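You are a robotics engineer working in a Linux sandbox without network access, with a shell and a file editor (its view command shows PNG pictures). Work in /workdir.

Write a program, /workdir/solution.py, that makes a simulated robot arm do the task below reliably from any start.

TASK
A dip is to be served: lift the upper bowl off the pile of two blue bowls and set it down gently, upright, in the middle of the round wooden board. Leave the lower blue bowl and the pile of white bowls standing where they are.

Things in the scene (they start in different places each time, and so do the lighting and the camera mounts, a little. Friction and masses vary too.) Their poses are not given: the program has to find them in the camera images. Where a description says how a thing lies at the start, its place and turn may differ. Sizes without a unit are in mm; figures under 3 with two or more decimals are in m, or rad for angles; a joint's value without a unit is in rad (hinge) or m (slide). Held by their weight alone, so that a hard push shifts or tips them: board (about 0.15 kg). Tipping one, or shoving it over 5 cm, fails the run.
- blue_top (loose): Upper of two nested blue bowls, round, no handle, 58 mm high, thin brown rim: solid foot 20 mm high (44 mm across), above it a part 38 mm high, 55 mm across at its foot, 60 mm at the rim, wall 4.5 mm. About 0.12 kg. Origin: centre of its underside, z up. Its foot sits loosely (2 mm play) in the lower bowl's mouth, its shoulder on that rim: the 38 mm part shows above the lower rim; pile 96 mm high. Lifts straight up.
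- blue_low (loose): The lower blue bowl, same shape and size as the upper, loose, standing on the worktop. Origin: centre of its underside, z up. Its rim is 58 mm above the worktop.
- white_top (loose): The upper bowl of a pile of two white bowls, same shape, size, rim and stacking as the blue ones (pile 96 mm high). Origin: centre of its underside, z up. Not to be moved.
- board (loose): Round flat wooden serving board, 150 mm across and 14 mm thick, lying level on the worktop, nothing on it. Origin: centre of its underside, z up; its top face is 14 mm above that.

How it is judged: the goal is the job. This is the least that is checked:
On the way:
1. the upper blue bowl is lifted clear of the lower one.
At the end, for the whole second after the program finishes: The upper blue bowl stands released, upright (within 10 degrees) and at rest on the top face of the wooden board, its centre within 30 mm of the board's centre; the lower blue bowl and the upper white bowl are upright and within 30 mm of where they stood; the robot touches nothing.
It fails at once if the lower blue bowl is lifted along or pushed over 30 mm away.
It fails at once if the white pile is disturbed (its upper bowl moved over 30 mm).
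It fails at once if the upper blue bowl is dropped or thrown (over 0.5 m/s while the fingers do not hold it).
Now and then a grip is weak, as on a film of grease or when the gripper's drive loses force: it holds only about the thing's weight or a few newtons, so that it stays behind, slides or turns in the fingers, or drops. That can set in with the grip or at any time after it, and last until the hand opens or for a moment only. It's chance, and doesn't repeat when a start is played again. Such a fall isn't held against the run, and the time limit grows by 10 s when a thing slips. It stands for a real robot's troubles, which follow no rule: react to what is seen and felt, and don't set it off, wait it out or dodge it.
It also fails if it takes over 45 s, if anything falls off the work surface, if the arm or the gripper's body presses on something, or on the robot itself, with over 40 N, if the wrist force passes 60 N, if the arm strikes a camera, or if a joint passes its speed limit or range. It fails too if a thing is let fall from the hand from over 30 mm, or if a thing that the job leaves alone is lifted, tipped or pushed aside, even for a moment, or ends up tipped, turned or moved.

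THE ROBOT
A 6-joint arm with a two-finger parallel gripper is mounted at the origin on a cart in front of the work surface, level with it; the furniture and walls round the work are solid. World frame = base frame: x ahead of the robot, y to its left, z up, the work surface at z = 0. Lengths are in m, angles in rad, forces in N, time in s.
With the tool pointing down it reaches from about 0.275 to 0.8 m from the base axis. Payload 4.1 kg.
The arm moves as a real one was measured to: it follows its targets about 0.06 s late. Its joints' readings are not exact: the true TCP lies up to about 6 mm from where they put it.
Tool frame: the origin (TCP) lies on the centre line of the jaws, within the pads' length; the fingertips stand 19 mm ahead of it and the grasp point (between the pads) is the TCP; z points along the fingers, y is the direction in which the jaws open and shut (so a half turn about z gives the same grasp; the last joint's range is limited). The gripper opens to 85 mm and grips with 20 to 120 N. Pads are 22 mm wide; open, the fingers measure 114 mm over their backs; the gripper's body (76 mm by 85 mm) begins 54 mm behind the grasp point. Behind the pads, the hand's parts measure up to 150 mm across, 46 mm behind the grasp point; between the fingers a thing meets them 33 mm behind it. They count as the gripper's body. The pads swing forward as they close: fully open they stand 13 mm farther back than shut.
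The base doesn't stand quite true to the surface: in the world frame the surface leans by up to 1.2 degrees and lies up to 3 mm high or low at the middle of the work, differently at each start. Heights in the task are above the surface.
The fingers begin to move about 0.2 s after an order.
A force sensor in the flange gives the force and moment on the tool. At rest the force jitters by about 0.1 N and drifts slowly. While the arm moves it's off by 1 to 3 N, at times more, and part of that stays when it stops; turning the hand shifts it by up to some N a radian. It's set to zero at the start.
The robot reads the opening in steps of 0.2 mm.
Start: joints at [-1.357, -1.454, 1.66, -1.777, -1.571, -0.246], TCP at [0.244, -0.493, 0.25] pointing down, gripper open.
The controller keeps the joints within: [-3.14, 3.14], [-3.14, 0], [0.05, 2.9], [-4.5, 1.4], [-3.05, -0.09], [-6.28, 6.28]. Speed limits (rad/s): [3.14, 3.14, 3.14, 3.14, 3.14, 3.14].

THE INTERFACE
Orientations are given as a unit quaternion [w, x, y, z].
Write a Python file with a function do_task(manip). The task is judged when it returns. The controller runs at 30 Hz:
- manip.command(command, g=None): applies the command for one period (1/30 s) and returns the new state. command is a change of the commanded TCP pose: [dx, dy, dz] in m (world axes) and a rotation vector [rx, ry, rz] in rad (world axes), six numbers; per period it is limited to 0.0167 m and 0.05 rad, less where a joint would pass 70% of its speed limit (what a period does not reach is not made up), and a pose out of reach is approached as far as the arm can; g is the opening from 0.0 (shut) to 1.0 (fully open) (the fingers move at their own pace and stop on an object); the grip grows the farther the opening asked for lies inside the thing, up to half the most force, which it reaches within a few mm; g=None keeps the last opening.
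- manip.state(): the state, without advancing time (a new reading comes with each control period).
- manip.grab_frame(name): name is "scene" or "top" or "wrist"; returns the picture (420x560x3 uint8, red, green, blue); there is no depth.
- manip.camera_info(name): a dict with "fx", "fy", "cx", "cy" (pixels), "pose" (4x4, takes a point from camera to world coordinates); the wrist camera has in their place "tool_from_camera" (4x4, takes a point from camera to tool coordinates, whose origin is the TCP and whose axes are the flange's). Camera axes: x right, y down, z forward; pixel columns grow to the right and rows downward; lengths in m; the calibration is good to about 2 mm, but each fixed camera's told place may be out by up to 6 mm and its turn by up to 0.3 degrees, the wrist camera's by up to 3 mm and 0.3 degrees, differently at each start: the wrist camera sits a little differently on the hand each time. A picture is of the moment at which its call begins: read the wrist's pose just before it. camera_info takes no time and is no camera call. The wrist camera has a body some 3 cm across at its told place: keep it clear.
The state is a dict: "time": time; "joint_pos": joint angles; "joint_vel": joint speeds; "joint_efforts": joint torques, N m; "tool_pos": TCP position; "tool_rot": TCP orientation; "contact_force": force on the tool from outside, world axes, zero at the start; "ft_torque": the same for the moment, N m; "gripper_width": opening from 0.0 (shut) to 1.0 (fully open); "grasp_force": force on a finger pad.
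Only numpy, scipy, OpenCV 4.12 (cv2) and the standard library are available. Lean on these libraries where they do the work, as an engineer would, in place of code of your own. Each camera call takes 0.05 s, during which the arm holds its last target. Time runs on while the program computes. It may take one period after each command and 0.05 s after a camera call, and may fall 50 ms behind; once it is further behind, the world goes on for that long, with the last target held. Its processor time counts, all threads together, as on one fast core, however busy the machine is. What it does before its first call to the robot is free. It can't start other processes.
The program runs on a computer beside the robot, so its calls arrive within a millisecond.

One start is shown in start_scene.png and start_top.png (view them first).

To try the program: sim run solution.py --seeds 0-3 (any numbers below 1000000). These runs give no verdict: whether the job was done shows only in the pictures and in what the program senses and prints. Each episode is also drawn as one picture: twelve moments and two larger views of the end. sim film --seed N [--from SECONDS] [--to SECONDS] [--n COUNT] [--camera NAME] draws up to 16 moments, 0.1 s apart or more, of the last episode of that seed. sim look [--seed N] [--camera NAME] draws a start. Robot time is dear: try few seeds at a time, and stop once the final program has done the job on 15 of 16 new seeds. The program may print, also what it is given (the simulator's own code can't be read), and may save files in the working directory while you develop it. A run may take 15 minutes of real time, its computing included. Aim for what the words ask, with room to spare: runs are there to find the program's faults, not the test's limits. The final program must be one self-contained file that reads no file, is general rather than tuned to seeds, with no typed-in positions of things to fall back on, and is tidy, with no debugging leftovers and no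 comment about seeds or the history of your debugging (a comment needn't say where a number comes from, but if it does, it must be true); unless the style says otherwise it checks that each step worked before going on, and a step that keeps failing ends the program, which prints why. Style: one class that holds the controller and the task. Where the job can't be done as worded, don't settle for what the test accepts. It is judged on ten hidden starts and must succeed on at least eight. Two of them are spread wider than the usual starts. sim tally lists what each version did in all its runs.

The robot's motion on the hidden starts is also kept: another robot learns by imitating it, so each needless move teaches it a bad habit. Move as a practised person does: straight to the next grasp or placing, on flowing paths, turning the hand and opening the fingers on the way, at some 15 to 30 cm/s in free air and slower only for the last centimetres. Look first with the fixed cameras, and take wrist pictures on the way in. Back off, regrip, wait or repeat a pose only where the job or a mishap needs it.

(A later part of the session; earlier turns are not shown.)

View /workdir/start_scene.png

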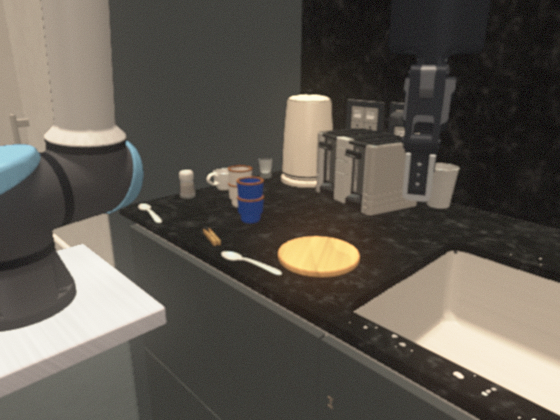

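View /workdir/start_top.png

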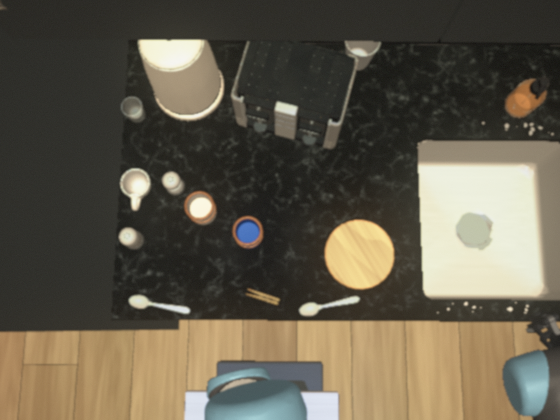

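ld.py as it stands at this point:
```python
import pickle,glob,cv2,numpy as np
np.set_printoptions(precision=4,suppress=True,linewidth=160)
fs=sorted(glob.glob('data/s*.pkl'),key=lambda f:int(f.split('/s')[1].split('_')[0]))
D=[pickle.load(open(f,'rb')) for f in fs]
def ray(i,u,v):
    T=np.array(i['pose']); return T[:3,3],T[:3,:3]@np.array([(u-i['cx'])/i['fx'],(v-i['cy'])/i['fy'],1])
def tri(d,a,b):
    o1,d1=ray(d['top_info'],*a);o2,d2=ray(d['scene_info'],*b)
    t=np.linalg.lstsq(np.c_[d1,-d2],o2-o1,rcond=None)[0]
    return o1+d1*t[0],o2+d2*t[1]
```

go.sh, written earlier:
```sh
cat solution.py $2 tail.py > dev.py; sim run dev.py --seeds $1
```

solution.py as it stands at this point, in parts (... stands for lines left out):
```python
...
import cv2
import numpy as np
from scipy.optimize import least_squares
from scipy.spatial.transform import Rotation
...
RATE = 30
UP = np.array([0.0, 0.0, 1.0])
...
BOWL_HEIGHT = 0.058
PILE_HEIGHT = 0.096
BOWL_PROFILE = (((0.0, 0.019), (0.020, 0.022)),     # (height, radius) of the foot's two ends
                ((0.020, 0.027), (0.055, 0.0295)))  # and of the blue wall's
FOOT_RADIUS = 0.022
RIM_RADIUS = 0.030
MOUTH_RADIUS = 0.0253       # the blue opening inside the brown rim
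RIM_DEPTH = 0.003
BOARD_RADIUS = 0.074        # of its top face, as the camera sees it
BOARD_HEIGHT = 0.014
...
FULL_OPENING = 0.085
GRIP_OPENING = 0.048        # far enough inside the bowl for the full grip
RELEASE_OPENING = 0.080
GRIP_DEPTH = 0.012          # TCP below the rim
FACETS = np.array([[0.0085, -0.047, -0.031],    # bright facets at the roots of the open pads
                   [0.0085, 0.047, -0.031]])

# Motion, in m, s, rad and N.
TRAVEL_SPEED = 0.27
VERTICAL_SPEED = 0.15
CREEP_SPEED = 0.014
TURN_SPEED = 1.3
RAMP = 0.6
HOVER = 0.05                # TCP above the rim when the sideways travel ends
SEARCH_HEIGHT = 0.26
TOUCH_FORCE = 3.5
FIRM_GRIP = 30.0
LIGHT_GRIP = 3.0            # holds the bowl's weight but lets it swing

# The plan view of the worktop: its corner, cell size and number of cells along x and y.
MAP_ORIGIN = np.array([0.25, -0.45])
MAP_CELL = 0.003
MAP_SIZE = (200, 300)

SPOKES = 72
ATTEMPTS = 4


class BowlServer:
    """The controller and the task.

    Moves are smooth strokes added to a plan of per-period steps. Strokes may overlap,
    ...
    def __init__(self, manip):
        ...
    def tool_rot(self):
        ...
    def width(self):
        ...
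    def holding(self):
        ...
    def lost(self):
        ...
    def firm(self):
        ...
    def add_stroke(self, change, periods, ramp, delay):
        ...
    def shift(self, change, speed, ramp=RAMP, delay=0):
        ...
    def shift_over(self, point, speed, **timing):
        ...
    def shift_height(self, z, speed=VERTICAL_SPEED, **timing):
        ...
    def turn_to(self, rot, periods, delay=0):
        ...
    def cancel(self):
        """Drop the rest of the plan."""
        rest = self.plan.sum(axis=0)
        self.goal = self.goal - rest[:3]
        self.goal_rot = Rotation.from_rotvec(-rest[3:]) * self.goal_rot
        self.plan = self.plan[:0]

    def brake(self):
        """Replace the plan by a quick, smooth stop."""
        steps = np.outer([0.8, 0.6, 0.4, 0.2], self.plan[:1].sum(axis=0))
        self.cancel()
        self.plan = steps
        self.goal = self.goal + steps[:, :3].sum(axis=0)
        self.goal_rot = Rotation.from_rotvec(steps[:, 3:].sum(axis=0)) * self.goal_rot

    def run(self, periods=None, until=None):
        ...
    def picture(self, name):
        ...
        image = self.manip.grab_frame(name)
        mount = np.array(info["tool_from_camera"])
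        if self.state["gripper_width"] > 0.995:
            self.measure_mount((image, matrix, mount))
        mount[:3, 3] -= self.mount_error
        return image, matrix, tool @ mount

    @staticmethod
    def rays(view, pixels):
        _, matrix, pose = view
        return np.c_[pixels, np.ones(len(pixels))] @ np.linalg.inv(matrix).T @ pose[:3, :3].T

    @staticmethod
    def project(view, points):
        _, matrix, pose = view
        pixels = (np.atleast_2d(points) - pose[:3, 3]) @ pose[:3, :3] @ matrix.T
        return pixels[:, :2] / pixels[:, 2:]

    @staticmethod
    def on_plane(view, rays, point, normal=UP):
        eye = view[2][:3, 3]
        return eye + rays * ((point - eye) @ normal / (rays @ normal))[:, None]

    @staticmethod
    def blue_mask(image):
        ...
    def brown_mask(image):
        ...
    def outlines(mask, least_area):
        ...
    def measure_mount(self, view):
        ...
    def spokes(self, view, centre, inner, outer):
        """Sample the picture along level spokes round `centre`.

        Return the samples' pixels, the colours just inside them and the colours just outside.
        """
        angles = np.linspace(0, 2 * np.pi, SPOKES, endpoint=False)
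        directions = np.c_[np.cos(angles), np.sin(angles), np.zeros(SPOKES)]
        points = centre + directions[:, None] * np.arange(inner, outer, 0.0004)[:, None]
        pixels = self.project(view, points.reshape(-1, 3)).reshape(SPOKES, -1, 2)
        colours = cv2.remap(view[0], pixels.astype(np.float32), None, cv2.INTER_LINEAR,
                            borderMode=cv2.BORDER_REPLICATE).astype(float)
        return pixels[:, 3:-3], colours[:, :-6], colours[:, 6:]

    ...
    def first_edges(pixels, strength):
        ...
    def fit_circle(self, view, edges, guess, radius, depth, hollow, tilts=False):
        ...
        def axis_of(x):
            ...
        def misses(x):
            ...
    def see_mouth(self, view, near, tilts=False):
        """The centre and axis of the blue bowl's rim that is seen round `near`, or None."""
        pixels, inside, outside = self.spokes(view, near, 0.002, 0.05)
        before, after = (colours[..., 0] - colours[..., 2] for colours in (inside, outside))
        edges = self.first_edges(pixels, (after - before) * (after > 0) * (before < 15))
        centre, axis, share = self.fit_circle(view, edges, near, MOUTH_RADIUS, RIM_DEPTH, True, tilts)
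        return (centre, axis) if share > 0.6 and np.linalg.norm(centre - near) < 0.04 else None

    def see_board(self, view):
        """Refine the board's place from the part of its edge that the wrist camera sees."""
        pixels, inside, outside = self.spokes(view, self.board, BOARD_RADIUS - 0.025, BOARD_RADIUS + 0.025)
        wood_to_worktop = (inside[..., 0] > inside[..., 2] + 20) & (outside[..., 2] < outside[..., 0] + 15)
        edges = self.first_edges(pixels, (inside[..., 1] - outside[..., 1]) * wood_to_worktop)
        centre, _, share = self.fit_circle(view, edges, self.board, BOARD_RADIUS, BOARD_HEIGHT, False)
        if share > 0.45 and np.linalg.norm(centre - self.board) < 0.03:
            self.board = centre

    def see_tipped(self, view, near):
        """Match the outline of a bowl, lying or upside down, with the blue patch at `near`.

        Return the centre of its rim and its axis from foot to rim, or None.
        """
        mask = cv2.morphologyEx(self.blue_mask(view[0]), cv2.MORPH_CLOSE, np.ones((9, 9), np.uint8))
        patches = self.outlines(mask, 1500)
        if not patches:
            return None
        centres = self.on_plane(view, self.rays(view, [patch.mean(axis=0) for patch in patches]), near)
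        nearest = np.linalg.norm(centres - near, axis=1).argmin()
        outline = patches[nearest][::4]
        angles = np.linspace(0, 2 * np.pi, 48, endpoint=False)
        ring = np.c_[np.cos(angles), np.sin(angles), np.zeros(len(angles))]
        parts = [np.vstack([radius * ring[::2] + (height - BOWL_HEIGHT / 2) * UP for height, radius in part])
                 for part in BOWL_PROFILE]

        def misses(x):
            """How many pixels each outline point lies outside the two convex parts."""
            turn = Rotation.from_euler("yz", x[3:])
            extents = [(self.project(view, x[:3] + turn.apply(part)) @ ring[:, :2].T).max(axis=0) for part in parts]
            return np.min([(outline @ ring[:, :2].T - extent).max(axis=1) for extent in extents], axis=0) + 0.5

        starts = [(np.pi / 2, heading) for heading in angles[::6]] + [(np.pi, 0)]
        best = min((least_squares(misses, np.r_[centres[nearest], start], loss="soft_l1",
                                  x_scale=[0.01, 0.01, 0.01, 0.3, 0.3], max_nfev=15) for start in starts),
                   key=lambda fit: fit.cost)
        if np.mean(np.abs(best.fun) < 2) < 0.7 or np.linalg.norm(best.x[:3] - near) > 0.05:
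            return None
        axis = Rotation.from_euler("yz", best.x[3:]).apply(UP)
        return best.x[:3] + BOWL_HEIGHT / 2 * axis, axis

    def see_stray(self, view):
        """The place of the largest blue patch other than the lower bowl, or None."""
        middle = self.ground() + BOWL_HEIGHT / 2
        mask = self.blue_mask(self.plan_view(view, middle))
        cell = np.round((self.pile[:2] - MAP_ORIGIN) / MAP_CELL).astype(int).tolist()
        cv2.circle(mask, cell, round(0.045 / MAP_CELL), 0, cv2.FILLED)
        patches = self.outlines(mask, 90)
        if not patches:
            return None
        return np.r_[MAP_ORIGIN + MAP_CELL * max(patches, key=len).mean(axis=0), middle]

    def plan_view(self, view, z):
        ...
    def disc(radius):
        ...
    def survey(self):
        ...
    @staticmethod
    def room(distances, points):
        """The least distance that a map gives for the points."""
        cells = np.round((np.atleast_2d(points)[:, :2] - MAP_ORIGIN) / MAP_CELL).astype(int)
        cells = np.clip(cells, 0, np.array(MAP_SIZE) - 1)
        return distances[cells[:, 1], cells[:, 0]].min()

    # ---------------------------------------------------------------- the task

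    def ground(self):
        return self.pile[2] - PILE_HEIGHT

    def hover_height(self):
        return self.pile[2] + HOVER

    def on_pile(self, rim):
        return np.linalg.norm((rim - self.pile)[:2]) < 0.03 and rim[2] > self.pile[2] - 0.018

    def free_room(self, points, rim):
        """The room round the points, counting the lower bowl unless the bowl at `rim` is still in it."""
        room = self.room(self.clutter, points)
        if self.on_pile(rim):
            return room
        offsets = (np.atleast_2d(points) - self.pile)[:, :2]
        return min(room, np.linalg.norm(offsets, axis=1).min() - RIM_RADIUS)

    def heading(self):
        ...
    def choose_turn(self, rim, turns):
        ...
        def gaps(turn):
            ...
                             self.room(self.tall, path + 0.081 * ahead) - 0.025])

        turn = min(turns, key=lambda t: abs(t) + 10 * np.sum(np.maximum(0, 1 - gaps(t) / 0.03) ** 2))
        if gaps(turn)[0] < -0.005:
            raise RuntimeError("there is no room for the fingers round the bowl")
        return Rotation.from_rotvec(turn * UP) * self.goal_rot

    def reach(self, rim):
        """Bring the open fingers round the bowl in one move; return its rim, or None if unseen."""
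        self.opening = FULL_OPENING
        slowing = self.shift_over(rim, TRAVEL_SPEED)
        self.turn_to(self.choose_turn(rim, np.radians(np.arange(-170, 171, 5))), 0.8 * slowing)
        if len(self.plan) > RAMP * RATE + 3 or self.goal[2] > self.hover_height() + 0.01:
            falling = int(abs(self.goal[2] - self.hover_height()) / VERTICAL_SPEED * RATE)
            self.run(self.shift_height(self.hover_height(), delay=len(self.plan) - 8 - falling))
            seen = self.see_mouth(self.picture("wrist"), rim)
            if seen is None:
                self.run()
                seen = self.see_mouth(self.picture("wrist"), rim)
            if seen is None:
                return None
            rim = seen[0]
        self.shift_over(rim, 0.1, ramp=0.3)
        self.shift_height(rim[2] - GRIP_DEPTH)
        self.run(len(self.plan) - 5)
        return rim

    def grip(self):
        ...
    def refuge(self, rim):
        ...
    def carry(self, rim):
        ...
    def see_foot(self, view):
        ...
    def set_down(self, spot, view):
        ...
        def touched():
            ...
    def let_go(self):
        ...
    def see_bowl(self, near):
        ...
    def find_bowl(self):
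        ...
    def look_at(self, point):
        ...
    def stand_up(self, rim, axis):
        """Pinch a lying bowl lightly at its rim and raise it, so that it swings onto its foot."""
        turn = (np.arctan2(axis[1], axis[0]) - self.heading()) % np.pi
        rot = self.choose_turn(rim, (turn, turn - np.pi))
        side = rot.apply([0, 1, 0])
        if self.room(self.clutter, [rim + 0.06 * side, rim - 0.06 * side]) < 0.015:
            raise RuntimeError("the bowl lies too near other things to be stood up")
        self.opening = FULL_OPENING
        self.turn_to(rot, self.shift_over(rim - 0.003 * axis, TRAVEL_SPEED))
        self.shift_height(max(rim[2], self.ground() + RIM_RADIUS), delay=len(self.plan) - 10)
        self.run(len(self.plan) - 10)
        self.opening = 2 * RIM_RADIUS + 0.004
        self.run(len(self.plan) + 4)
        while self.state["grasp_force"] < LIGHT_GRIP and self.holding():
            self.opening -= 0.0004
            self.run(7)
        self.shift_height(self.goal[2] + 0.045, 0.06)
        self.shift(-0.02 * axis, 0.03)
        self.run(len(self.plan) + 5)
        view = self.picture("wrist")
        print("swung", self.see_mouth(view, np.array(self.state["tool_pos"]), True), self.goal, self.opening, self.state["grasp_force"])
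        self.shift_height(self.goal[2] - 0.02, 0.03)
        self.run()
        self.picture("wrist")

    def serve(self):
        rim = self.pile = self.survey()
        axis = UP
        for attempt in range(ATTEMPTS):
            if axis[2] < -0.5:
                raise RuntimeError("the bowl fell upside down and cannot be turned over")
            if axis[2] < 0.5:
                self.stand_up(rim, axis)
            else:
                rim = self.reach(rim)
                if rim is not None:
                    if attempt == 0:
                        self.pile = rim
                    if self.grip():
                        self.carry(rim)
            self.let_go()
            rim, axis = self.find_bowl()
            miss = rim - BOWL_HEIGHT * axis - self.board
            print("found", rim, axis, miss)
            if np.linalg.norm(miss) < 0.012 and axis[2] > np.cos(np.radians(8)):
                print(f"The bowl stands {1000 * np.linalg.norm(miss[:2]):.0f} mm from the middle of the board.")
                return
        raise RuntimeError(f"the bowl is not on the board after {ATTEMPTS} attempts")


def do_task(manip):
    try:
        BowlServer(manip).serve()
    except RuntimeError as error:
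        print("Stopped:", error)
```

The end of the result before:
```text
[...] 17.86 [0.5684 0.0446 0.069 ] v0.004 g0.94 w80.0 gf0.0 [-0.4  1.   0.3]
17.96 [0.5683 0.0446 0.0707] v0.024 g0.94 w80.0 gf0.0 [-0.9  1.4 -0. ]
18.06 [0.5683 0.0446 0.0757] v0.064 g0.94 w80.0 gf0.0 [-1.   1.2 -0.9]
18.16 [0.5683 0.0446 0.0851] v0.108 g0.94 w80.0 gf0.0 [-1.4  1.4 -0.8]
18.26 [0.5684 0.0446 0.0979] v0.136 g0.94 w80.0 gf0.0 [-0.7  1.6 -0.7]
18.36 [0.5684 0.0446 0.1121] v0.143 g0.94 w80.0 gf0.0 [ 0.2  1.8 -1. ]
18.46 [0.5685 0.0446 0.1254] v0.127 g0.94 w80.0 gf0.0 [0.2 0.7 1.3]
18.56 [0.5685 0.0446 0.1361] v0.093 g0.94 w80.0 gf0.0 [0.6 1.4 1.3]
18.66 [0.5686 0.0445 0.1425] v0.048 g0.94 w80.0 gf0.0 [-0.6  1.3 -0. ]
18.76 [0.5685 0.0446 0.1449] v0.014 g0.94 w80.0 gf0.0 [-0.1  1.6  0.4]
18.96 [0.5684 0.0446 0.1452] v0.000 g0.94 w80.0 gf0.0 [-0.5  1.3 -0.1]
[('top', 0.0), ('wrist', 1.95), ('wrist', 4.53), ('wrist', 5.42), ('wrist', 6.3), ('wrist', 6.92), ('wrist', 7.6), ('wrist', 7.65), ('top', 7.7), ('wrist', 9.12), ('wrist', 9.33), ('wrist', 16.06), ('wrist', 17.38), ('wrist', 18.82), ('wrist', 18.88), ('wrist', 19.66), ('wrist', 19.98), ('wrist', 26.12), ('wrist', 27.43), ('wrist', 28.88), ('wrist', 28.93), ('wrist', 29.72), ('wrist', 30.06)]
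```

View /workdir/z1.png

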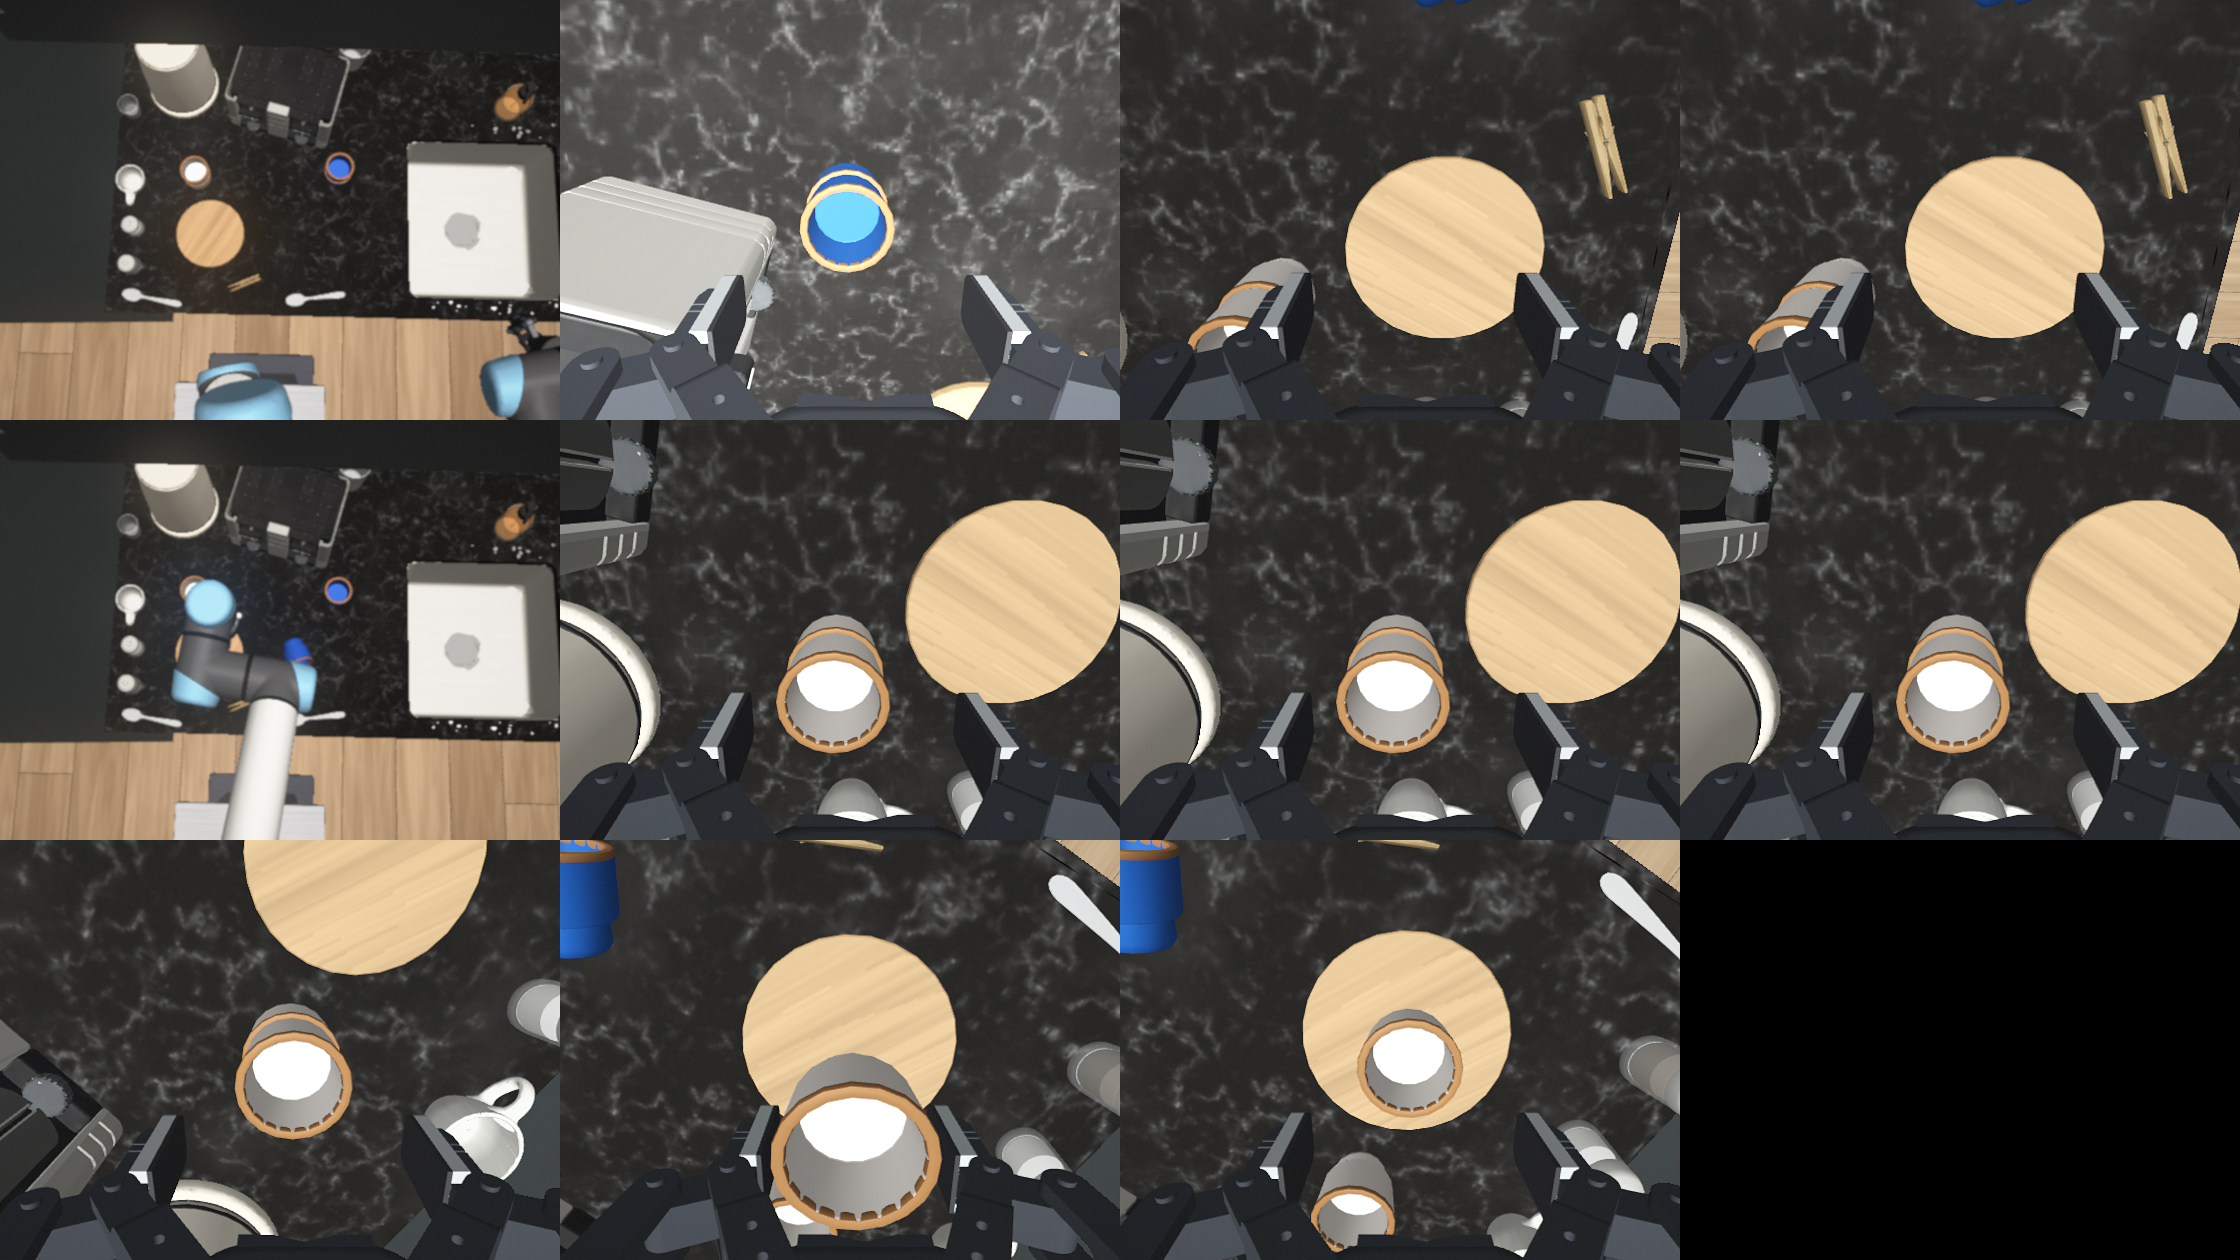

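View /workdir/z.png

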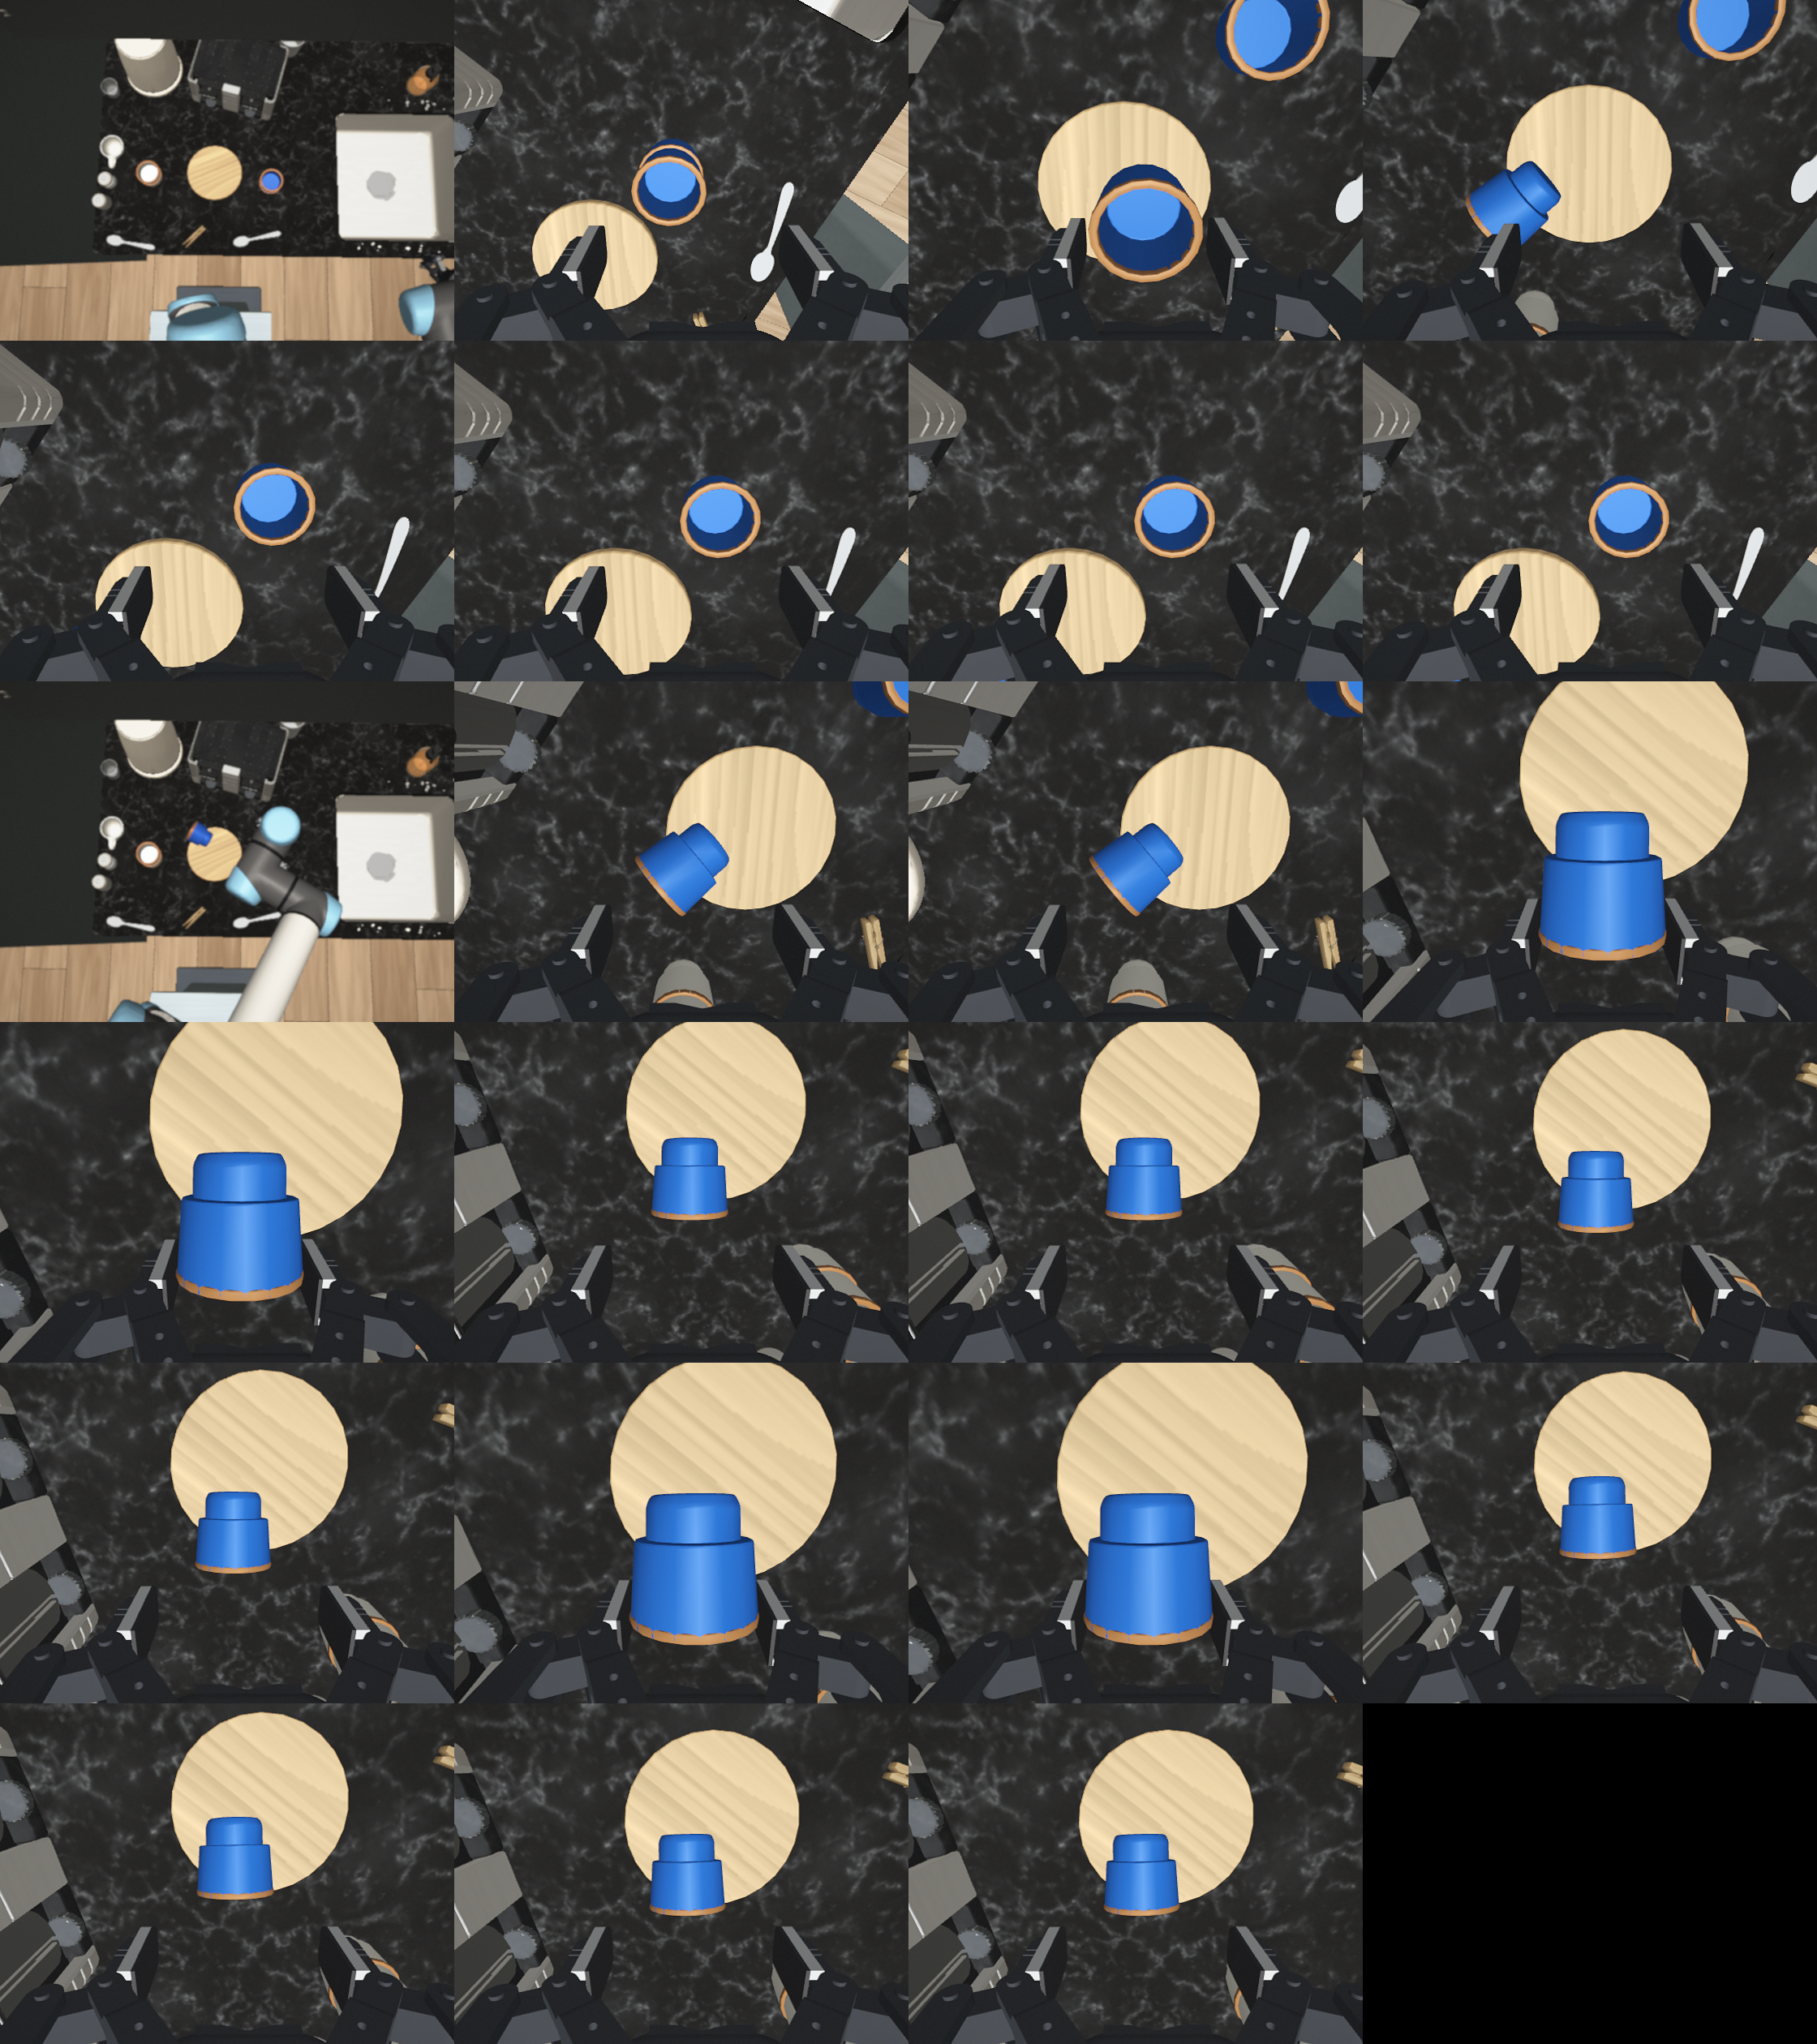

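```bash
cd /workdir; python3 - <<'E'
s=open('solution.py').read()
s=s.replace('''cv2.INTER_LINEAR,
                            borderMode=cv2.BORDER_REPLICATE).astype(float)''','''cv2.INTER_LINEAR).astype(float)''')
s=s.replace('''        return (centre, axis) if share > 0.6 and np.linalg.norm(centre - near) < 0.04 else None
''','''        if share < 0.6 or np.linalg.norm(centre - near) > 0.04:
            return None
        _, lining, _ = self.spokes(view, centre, 0.002, 0.02)
        return (centre, axis) if self.blue_mask(lining).mean() > 0.5 else None
''')
s=s.replace('''        mask = self.blue_mask(self.plan_view(view, middle))
''','''        level = self.plan_view(view, middle)
        mask = self.blue_mask(level) & (level[..., 2] > 1.4 * level[..., 1])    # the robot's caps are paler
''')
s=s.replace('''wood_to_worktop = (inside[..., 0] > inside[..., 2] + 20) & (outside[..., 2] < outside[..., 0] + 15)
''','''wood_to_worktop = ((inside[..., 0] > inside[..., 2] + 20) & (outside[..., 2] < outside[..., 0] + 15)
                           & outside.any(axis=2))
''')
a=s.index("        self.turn_to(rot, self.shift_over(rim - 0.003"); b=s.index("    def serve(")
s=s[:a]+'''        self.turn_to(rot, self.shift_over(rim + 0.004 * axis, TRAVEL_SPEED))
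        self.shift_height(max(rim[2], self.ground() + RIM_RADIUS), delay=len(self.plan) - 10)
        self.run(len(self.plan) - 5)
        self.opening = 2 * RIM_RADIUS - 0.002
        self.run(20, until=lambda: self.state["grasp_force"] > 1)
        self.run(2)
        for _ in range(6):
            excess = self.state["grasp_force"] - LIGHT_GRIP
            print(self.opening, excess)
            if abs(excess) < 0.3:
                break
            self.opening += excess / 15000
            self.run(9)
        self.shift_height(self.goal[2] + 0.04, 0.06)
        self.shift(-0.04 * axis * [1, 1, 0], 0.05)
        self.run(len(self.plan) + 5)
        view = self.picture("wrist")
        tcp = np.array(self.state["tool_pos"])
        print("swung", self.see_mouth(view, tcp, True), self.see_tipped(view, tcp - 0.02 * UP - 0.02 * axis), self.goal, self.opening, self.state["grasp_force"])
        self.picture("scene")
        raise RuntimeError("x")

'''+s[b:]
s=s.replace("LIGHT_GRIP = 3.0","LIGHT_GRIP = 1.5")
open('solution.py','w').write(s)
E
sh go.sh 21-22 i1.py;  python3 -c "
from ld import *
R=[]
for k in ('08401','00398'):
    L=pickle.load(open('w/r%s.pkl'%k,'rb')); im=[p[2] for p in L['pics']]
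    R.append(np.hstack([i[:,:,::-1] for i in im[-3:]]))
cv2.imwrite('z.png',np.vstack(R))"
```

View /workdir/z.png

```text
seed 21: ran (15.97 s, 0.17 s of it while the program computed)
  peaks (forces smoothed over 0.04 s; joint_speed as a share of its limit): {'wrist_N': 6.29, 'joint_speed': 0.43}
  printed:
    inject 1.16
    The bowl slipped out of the fingers.
    found [ 0.44806355 -0.09396269  0.02853966] [-0.96095864 -0.20933848 -0.18093062] [ 0.03504573 -0.18415305  0.02443766]
    0.057999999999999996 33.65750083839521
    0.06024383338922634 -1.0167589741913616
    0.06017604945761359 -0.7812561737719079
    0.06012396571269546 -0.5434037130580691
    0.06008773879849159 -0.3545279828758794
    0.0600641035996332 -0.22106603817883297
    swung None (array([ 0.48718538, -0.07979783,  0.00704004]), array([-0.39971332,  0.06619178, -0.91424718])) [ 0.48265806 -0.08642651  0.07072322] 0.0600641035996332 0.08823927342746174
    Stopped: x
    log 08401
seed 22: ran (13.95 s)
  peaks (forces smoothed over 0.04 s; joint_speed as a share of its limit): {'wrist_N': 7.91, 'joint_speed': 0.41}
  printed:
    inject 0.97
    The bowl slipped out of the fingers.
    found [0.57788721 0.06444216 0.04597366] [0.42462227 0.87872768 0.218022  ] [0.03234002 0.01386576 0.02094496]
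    0.057999999999999996 29.581821927800775
    0.05997212146185338 -1.4940133069088688
    0.05987252057472612 -1.4833076304048518
    0.0597736333993658 -1.4549370264480785
    0.05967663759760259 -1.1172801896682358
    0.059602152251624706 -0.5800511525594629
    swung (array([0.56108212, 0.02943484, 0.0761079 ]), array([-0.0743014 , -0.06453878,  0.99514524])) (array([0.5789742 , 0.05655007, 0.01666836]), array([ 0.44731223,  0.36156057, -0.81803773])) [0.5626008  0.03280796 0.08597366] 0.05956348217478741 0.6184129131725058
    Stopped: x
    log 00398
seed 21 drawn, picture: /workdir/pics/film_41_21.png
seed 22 drawn, picture: /workdir/pics/film_41_22.png
2 run
```

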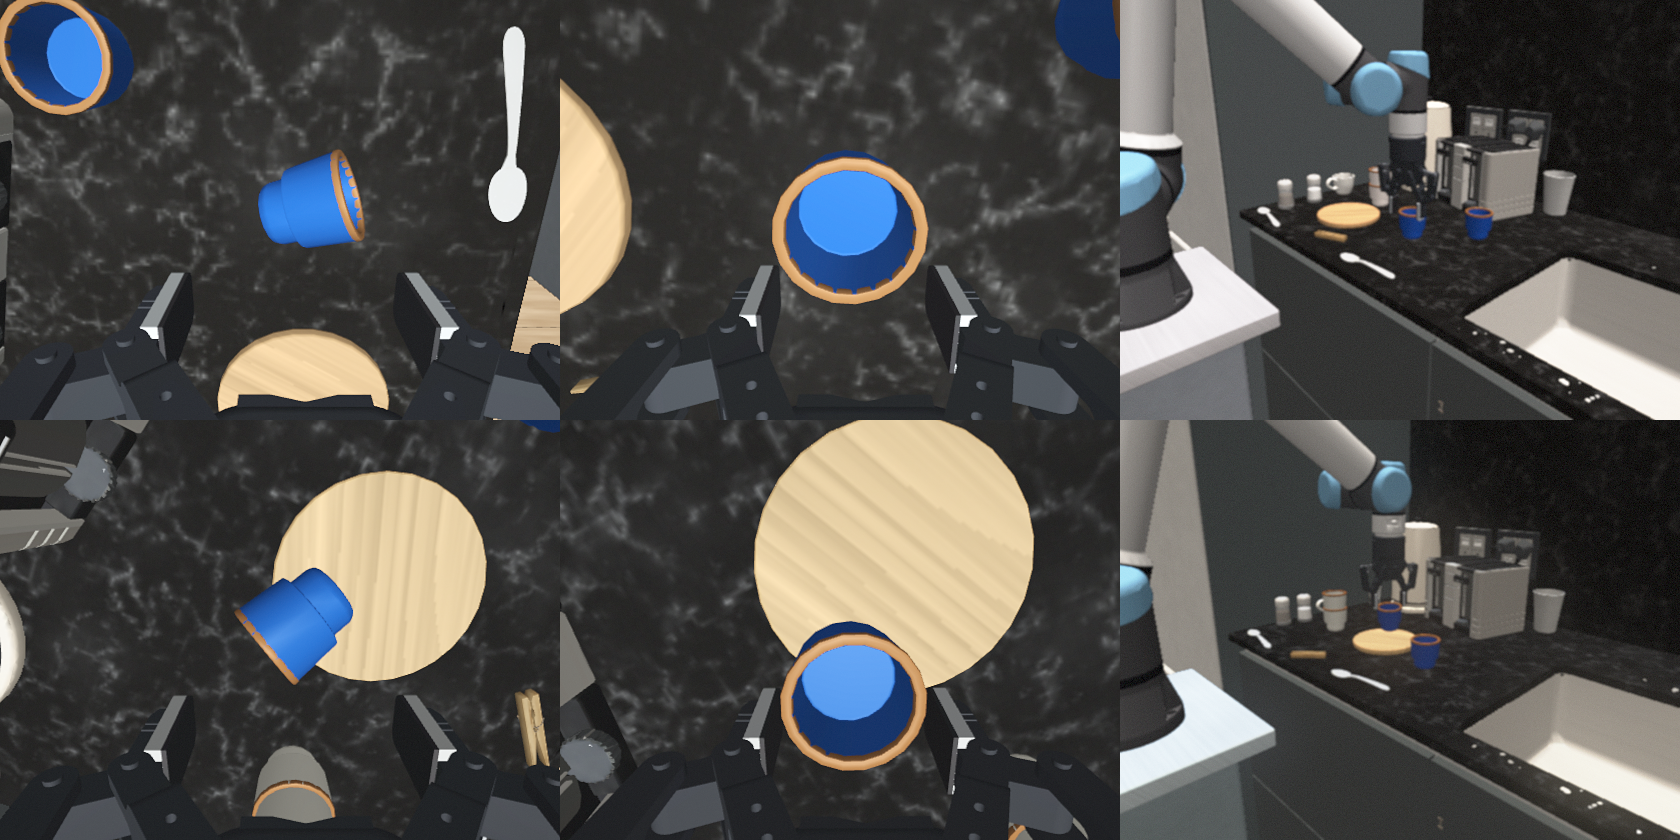

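```bash
cd /workdir; python3 - <<'E'
s=open('solution.py').read()
a=s.index("    def reach(self, rim):"); b=s.index("def do_task")
s=s[:a]+'''    def descend(self):
        """Follow the plan down round the bowl until it is time to close; False if the hand bumps."""
        start = np.array(self.state["contact_force"])
        if self.run(len(self.plan) - 5,
                    until=lambda: np.linalg.norm(self.state["contact_force"] - start) > BUMP_FORCE):
            print("The hand met something on the way down.")
            self.halt()
            return False
        return True

    def reach(self, rim):
        """Bring the open fingers round the bowl in one move; return its rim, or None on failure."""
        self.opening = FULL_OPENING
        slowing = self.shift_over(rim, TRAVEL_SPEED)
        self.turn_to(self.choose_turn(rim, np.radians(np.arange(-170, 171, 5))), 0.8 * slowing)
        falling = int(abs(self.goal[2] - self.hover_height()) / VERTICAL_SPEED * RATE)
        self.run(self.shift_height(self.hover_height(), delay=len(self.plan) - 8 - falling))
        seen = self.see_mouth(self.picture("wrist"), rim)
        if seen is None:
            self.run()
            seen = self.see_mouth(self.picture("wrist"), rim, tilts=True)
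        if seen is None or self.is_lower_bowl(seen[0]):
            print("The wrist camera does not show the bowl where it was expected.")
            return None
        rim = seen[0]
        self.shift_over(rim, BLEND_SPEED, ramp=RAMP / 2)
        self.shift_height(rim[2] - GRIP_DEPTH)
        return rim if self.descend() else None

    def grip(self):
        """Close the fingers; return whether they hold something as wide as the bowl firmly."""
        self.opening = GRIP_OPENING
        self.run(24, until=lambda: self.firm() or self.lost())
        if self.firm() and self.width() < 2 * RIM_RADIUS + 0.006:
            return True
        print("The grip is not sound.")
        return False

    def refuge(self, rim):
        """A place right below for a slipping bowl: where it stood, or bare worktop; else None."""
        stop = self.goal - self.plan[2:, :3].sum(axis=0)
        if self.apart(stop, rim) < 0.003:
            return rim - BOWL_HEIGHT * UP
        if (self.apart(stop, self.board) > BOARD_RADIUS + 0.04 and self.apart(stop, self.pile) > 0.1
                and self.room(self.clutter, stop) > 0.08):
            return np.r_[stop[:2], self.ground()]
        return None

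    def carry(self, rim):
        """Lift the bowl, take it over the board and set it down there, or sooner if the grip fades."""
        crowded = self.free_room(np.linspace(rim, self.board, 30), rim) < 0.06
        above_foot = BOWL_HEIGHT - GRIP_DEPTH + CLEARANCE
        rising = self.shift_height(self.ground() + (PILE_HEIGHT if crowded else BOWL_HEIGHT) + above_foot)
        slowing = self.shift_over(self.board, TRAVEL_SPEED, delay=rising + 3)
        periods = self.shift_height(self.board[2] + above_foot, delay=slowing)
        if not self.run(periods, until=lambda: self.lost() or (not self.firm() and self.refuge(rim) is not None)):
            view = self.picture("wrist")
            self.see_board(view)
            self.set_down(self.board, self.see_foot(view))
        elif self.holding():
            print("The grip is fading: setting the bowl down to take it again.")
            spot = self.refuge(rim)
            self.brake()
            self.run()
            self.set_down(spot, self.see_foot(self.picture("wrist")))

    def lower(self, height, margin):
        """Go down towards `height`, creeping the last `margin`; return whether the bowl touched."""
        was_firm, forces = self.firm(), [self.state["contact_force"][2]]
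        self.shift_height(min(self.goal[2], height + margin), VERTICAL_SPEED if was_firm else VERTICAL_SPEED / 2)
        self.shift_height(height - 0.008, CREEP_SPEED, ramp=RAMP / 2, delay=len(self.plan) - 9)

        def touched():
            return self.state["contact_force"][2] - np.median(forces[-12:]) > TOUCH_FORCE

        def must_stop():
            forces.append(self.state["contact_force"][2])
            return touched() or self.lost() or (was_firm and not self.firm())

        self.run(until=must_stop)
        self.halt()
        return touched()

    def set_down(self, spot, foot):
        """Lower the bowl onto the spot until it is felt or seen to stand there, or is lost."""
        for _ in range(ATTEMPTS):
            if self.lost():
                return
            margin = 0.005
            if foot is None:
                foot, margin = (GRIP_DEPTH - BOWL_HEIGHT) * UP, 0.02
            self.shift_over(spot - foot, BLEND_SPEED, ramp=RAMP / 2)
            if not self.lower(spot[2] - foot[2], margin) or self.goal[2] + foot[2] > spot[2] + 0.005:
                foot = self.see_foot(self.picture("wrist"))
            if foot is not None and self.goal[2] + foot[2] <= spot[2] + 0.005:
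                return
        raise RuntimeError("the bowl is neither felt nor seen to stand, so it is not let go")

    def let_go(self):
        """Open the fingers and rise clear of the piles."""
        self.opening = max(self.opening, RELEASE_OPENING)
        if self.lost():
            print("The bowl is not in the fingers.")
            self.brake()
        elif not self.run(45, until=lambda: self.width() > 2 * RIM_RADIUS + 0.008):
            raise RuntimeError("the fingers do not open")
        self.shift_height(max(self.goal[2], self.hover_height()))
        self.run()

    # ---------------------------------------------------------------- after a slip

    def look_from_above(self, point):
        rising = self.shift_height(SEARCH_HEIGHT)
        self.shift_over(point, TRAVEL_SPEED, delay=rising)
        self.run(len(self.plan) + 2)

    def see_at_rest(self, near):
        """The rim and axis of the bowl whose middle is about `near`, once it is at rest; or None."""
        last = None
        for _ in range(8):
            view = self.picture("wrist")
            seen = self.see_mouth(view, near + BOWL_HEIGHT / 2 * UP, tilts=True) or self.see_tipped(view, near)
            if seen is None or (last is not None and np.linalg.norm(seen[0] - last[0]) < 0.004):
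                return seen
            last, near = seen, seen[0] - BOWL_HEIGHT / 2 * seen[1]
            self.run(5)
        return None

    def search(self):
        """Return the rim and axis of the upper bowl, wherever it fell."""
        for lookout in (self.goal, self.board, self.pile, None):
            for camera in ("wrist", "top"):
                stray = self.see_stray(self.picture(camera))
                if stray is not None:
                    self.look_from_above(stray)
                    seen = self.see_at_rest(stray)
                    if seen is not None and not self.is_lower_bowl(seen[0]):
                        return seen
            if lookout is not None:
                self.look_from_above(lookout)
        raise RuntimeError("the upper bowl cannot be found")

    def pinch(self):
        """Close on the rim, then ease the fingers to a light grip."""
        self.opening = 2 * RIM_RADIUS - 0.002
        self.run(20, until=lambda: self.state["grasp_force"] > LIGHT_GRIP)
        self.run(2)
        for _ in range(6):
            excess = self.state["grasp_force"] - LIGHT_GRIP
            if abs(excess) < 0.4:
                return True
            self.opening += excess / (17000 if excess > 0 else 7000)    # pads stiffen when pressed
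            self.run(9)
        return False

    def stand_up(self, rim, axis):
        """Pinch a lying bowl lightly at its rim and raise that, so that it swings onto its foot."""
        turn = (np.arctan2(axis[1], axis[0]) - self.heading()) % np.pi
        rot = self.choose_turn(rim, (turn, turn - np.pi))
        side = rot.apply([0, 1, 0])
        if self.room(self.clutter, [rim + 0.06 * side, rim - 0.06 * side]) < 0.012:
            raise RuntimeError("the bowl lies too near other things to be stood up")
        start = rim + 0.004 * axis
        start[2] = max(start[2], self.ground() + RIM_RADIUS)
        self.opening = FULL_OPENING
        self.turn_to(rot, self.shift_over(start, TRAVEL_SPEED))
        self.shift_height(start[2], delay=len(self.plan) - 15)
        if not (self.descend() and self.pinch()):
            return
        self.shift(0.04 * np.r_[-axis[:2], 1], 0.08)
        self.run(len(self.plan) + 5)
        foot = self.see_foot(self.picture("wrist"), below=0.008)
        if foot is None:
            self.shift(start - self.goal, 0.08)
        else:
            support = self.board[2] if self.apart(self.goal, self.board) < BOARD_RADIUS else self.ground()
            self.shift_height(min(self.goal[2], support - foot[2]), 0.03, ramp=RAMP / 2)
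        self.run()

    # ---------------------------------------------------------------- the whole job

    def find_bowl(self):
        """Return the rim and axis of the upper bowl: on the board, on the pile or elsewhere."""
        view = self.picture("wrist")
        self.see_board(view)
        for rim in (self.board + BOWL_HEIGHT * UP, self.pile):
            seen = self.see_mouth(view, rim, tilts=True)
            if seen is not None and not self.is_lower_bowl(seen[0]):
                return seen
        return self.search()

    def serve(self):
        self.pile = self.survey()
        rim, axis = self.pile, UP
        for attempt in range(ATTEMPTS):
            if axis[2] < -0.6:
                raise RuntimeError("the bowl fell upside down and cannot be turned over")
            if axis[2] < 0.6:
                print("The bowl lies on its side: standing it up.")
                self.stand_up(rim, axis)
            elif (rim := self.reach(rim)) is not None:
                if attempt == 0:
                    self.pile = rim
                if self.grip():
                    self.carry(rim)
            self.let_go()
            rim, axis = self.find_bowl()
            miss = rim - BOWL_HEIGHT * UP - self.board
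            if np.linalg.norm(miss) < 0.012 and axis[2] > np.cos(np.radians(8)):
                print(f"The bowl stands {1000 * np.linalg.norm(miss[:2]):.0f} mm from the middle of the board.")
                return
        raise RuntimeError(f"the bowl is not in the middle of the board after {ATTEMPTS} attempts")


'''+s[b:]
s=s.replace('''    def see_tipped(''','''    def see_foot(self, view, below=-GRIP_DEPTH):
        """The held bowl's underside relative to the TCP, at the level of its lowest edge; or None."""
        tcp = np.array(self.state["tool_pos"])
        seen = self.see_mouth(view, tcp - below * UP, tilts=True)
        if seen is None:
            return None
        rim, axis = seen
        return rim - BOWL_HEIGHT * axis - FOOT_RADIUS * np.linalg.norm(axis[:2]) * UP - tcp

    def see_tipped(''')
s=s.replace("see_foot(self, view, below=-GRIP_DEPTH)","see_foot(self, view, grip_depth=GRIP_DEPTH)").replace("tcp - below * UP","tcp + grip_depth * UP").replace("below=0.008","grip_depth=-0.008")
s=s.replace('''    def brake(self):''','''    def halt(self):
        """Stop at once where the hand is, so that it presses no further."""
        self.cancel()
        self.shift_height(self.state["tool_pos"][2], TRAVEL_SPEED, ramp=1 / RATE)

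    def brake(self):''')
s=s.replace('''    def on_pile(self, rim):
        return np.linalg.norm((rim - self.pile)[:2]) < 0.03 and rim[2] > self.pile[2] - 0.018
''','''    @staticmethod
    def apart(a, b):
        return np.linalg.norm(a[:2] - b[:2])

    def is_lower_bowl(self, rim):
        return self.apart(rim, self.pile) < RIM_RADIUS and rim[2] < self.pile[2] - 0.02
''').replace("if self.on_pile(rim):","if self.apart(rim, self.pile) < RIM_RADIUS:")
s=s.replace("SEARCH_HEIGHT = 0.26\nTOUCH_FORCE = 3.5","CLEARANCE = 0.03            # of the carried bowl over what it passes\nSEARCH_HEIGHT = 0.21\nTOUCH_FORCE = 4.0\nBUMP_FORCE = 12.0").replace("CREEP_SPEED = 0.014","BLEND_SPEED = 0.1           # of a camera's correction\nCREEP_SPEED = 0.014").replace("ATTEMPTS = 4","ATTEMPTS = 5")
s=s.replace("# ---------------------------------------------------------------- the task","# ---------------------------------------------------------------- picking and placing")
open('solution.py','w').write(s)
E
python3 - <<'E'
from ld import *
for f in sorted(glob.glob('w/r*.pkl')):
    L=pickle.load(open(f,'rb'))
    if len(L['pics'])!=4: continue
    t0=L['pics'][2][1]['time']; S=[s for _,g,s in L['log'] if s['time']>t0 and g<.7]; F=[s['contact_force'][2] for s in S]
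    d=[F[i]-np.median(F[max(0,i-11):i+1]) for i in range(len(F))]
    t1=L['pics'][1][1]['time']; f0=L['pics'][1][1]['contact_force']
    print('%.1f'%max(d[:-2]),'%.1f'%max(np.linalg.norm(s['contact_force']-f0) for _,g,s in L['log'] if t1<s['time']<t1+.9),end=' | ')
E
cat > i2.py <<'E'

_plain=do_task
def do_task(manip):
    T=[None,None]; rng=np.random.default_rng(int(abs(manip.camera_info('top')['pose'][0][3])*1e7)); delay=rng.uniform(0.1,2.3); print('fade',round(delay,2))
    class W:
        state=lambda s:manip.state()
        camera_info=lambda s,n:manip.camera_info(n)
        grab_frame=lambda s,n:manip.grab_frame(n)
        def command(s,c,g=None):
            st=manip.state()
            if T[0] is None and st['grasp_force']>25: T[0]=st['time']+delay; T[1]=st['gripper_width']+0.0002/0.085
            if T[0] is not None and st['time']>T[0]:
                if g>0.7: T[0]=1e9
                elif st['grasp_force']>0.05: g=T[1]
            return manip.command(c,g)
    _plain(W())
E
sh go.sh 21-22 i1.py;  sh go.sh 26-29 i2.py
```

```text
0.5 4.1 | 0.9 2.9 | 0.3 3.0 | 0.7 2.5 | 0.6 3.1 | 0.4 3.8 | 0.4 3.3 | 0.9 4.5 | 0.7 3.2 | 0.4 2.7 | 0.7 3.2 | 0.6 2.0 | seed 21: ran (24.89 s, 0.16 s of it while the program computed)
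  peaks (forces smoothed over 0.04 s; joint_speed as a share of its limit): {'wrist_N': 13.54, 'joint_speed': 0.41}
  printed:
    inject 1.16
    The grip is fading: setting the bowl down to take it again.
    The bowl is not in the fingers.
    The bowl lies on its side: standing it up.
    The bowl stands 0 mm from the middle of the board.
    log 08401
seed 22: ran (29.72 s, 0.11 s of it while the program computed)
  peaks (forces smoothed over 0.04 s; joint_speed as a share of its limit): {'wrist_N': 10.97, 'joint_speed': 0.4}
  printed:
    inject 0.97
    The bowl is not in the fingers.
    The bowl lies on its side: standing it up.
    The grip is fading: setting the bowl down to take it again.
    The bowl stands 1 mm from the middle of the board.
    log 00398
seed 21 drawn, picture: /workdir/pics/film_43_21.png
seed 22 drawn, picture: /workdir/pics/film_43_22.png
2 run
seed 26: ran (9.7 s)
  peaks (forces smoothed over 0.04 s; joint_speed as a share of its limit): {'wrist_N': 10.16, 'joint_speed': 0.51}
  printed:
    fade 0.12
    The bowl stands 2 mm from the middle of the board.
    log 94357
seed 27: ran (8.93 s)
  peaks (forces smoothed over 0.04 s; joint_speed as a share of its limit): {'wrist_N': 11.77, 'joint_speed': 0.22}
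  printed:
    fade 0.87
    The bowl stands 1 mm from the middle of the board.
    log 54670
seed 28: ran (9.0 s)
  peaks (forces smoothed over 0.04 s; joint_speed as a share of its limit): {'wrist_N': 10.36, 'joint_speed': 0.2}
  printed:
    fade 0.59
    The bowl stands 1 mm from the middle of the board.
    log 34444
seed 29: ran (10.0 s)
  peaks (forces smoothed over 0.04 s; joint_speed as a share of its limit): {'wrist_N': 9.36, 'joint_speed': 0.21}
  printed:
    fade 1.47
    The bowl stands 1 mm from the middle of the board.
    log 48920
seed 26 drawn, picture: /workdir/pics/film_47_26.png
seed 27 drawn, picture: /workdir/pics/film_47_27.png
seed 28 drawn, picture: /workdir/pics/film_47_28.png
seed 29 drawn, picture: /workdir/pics/film_47_29.png
4 run
```

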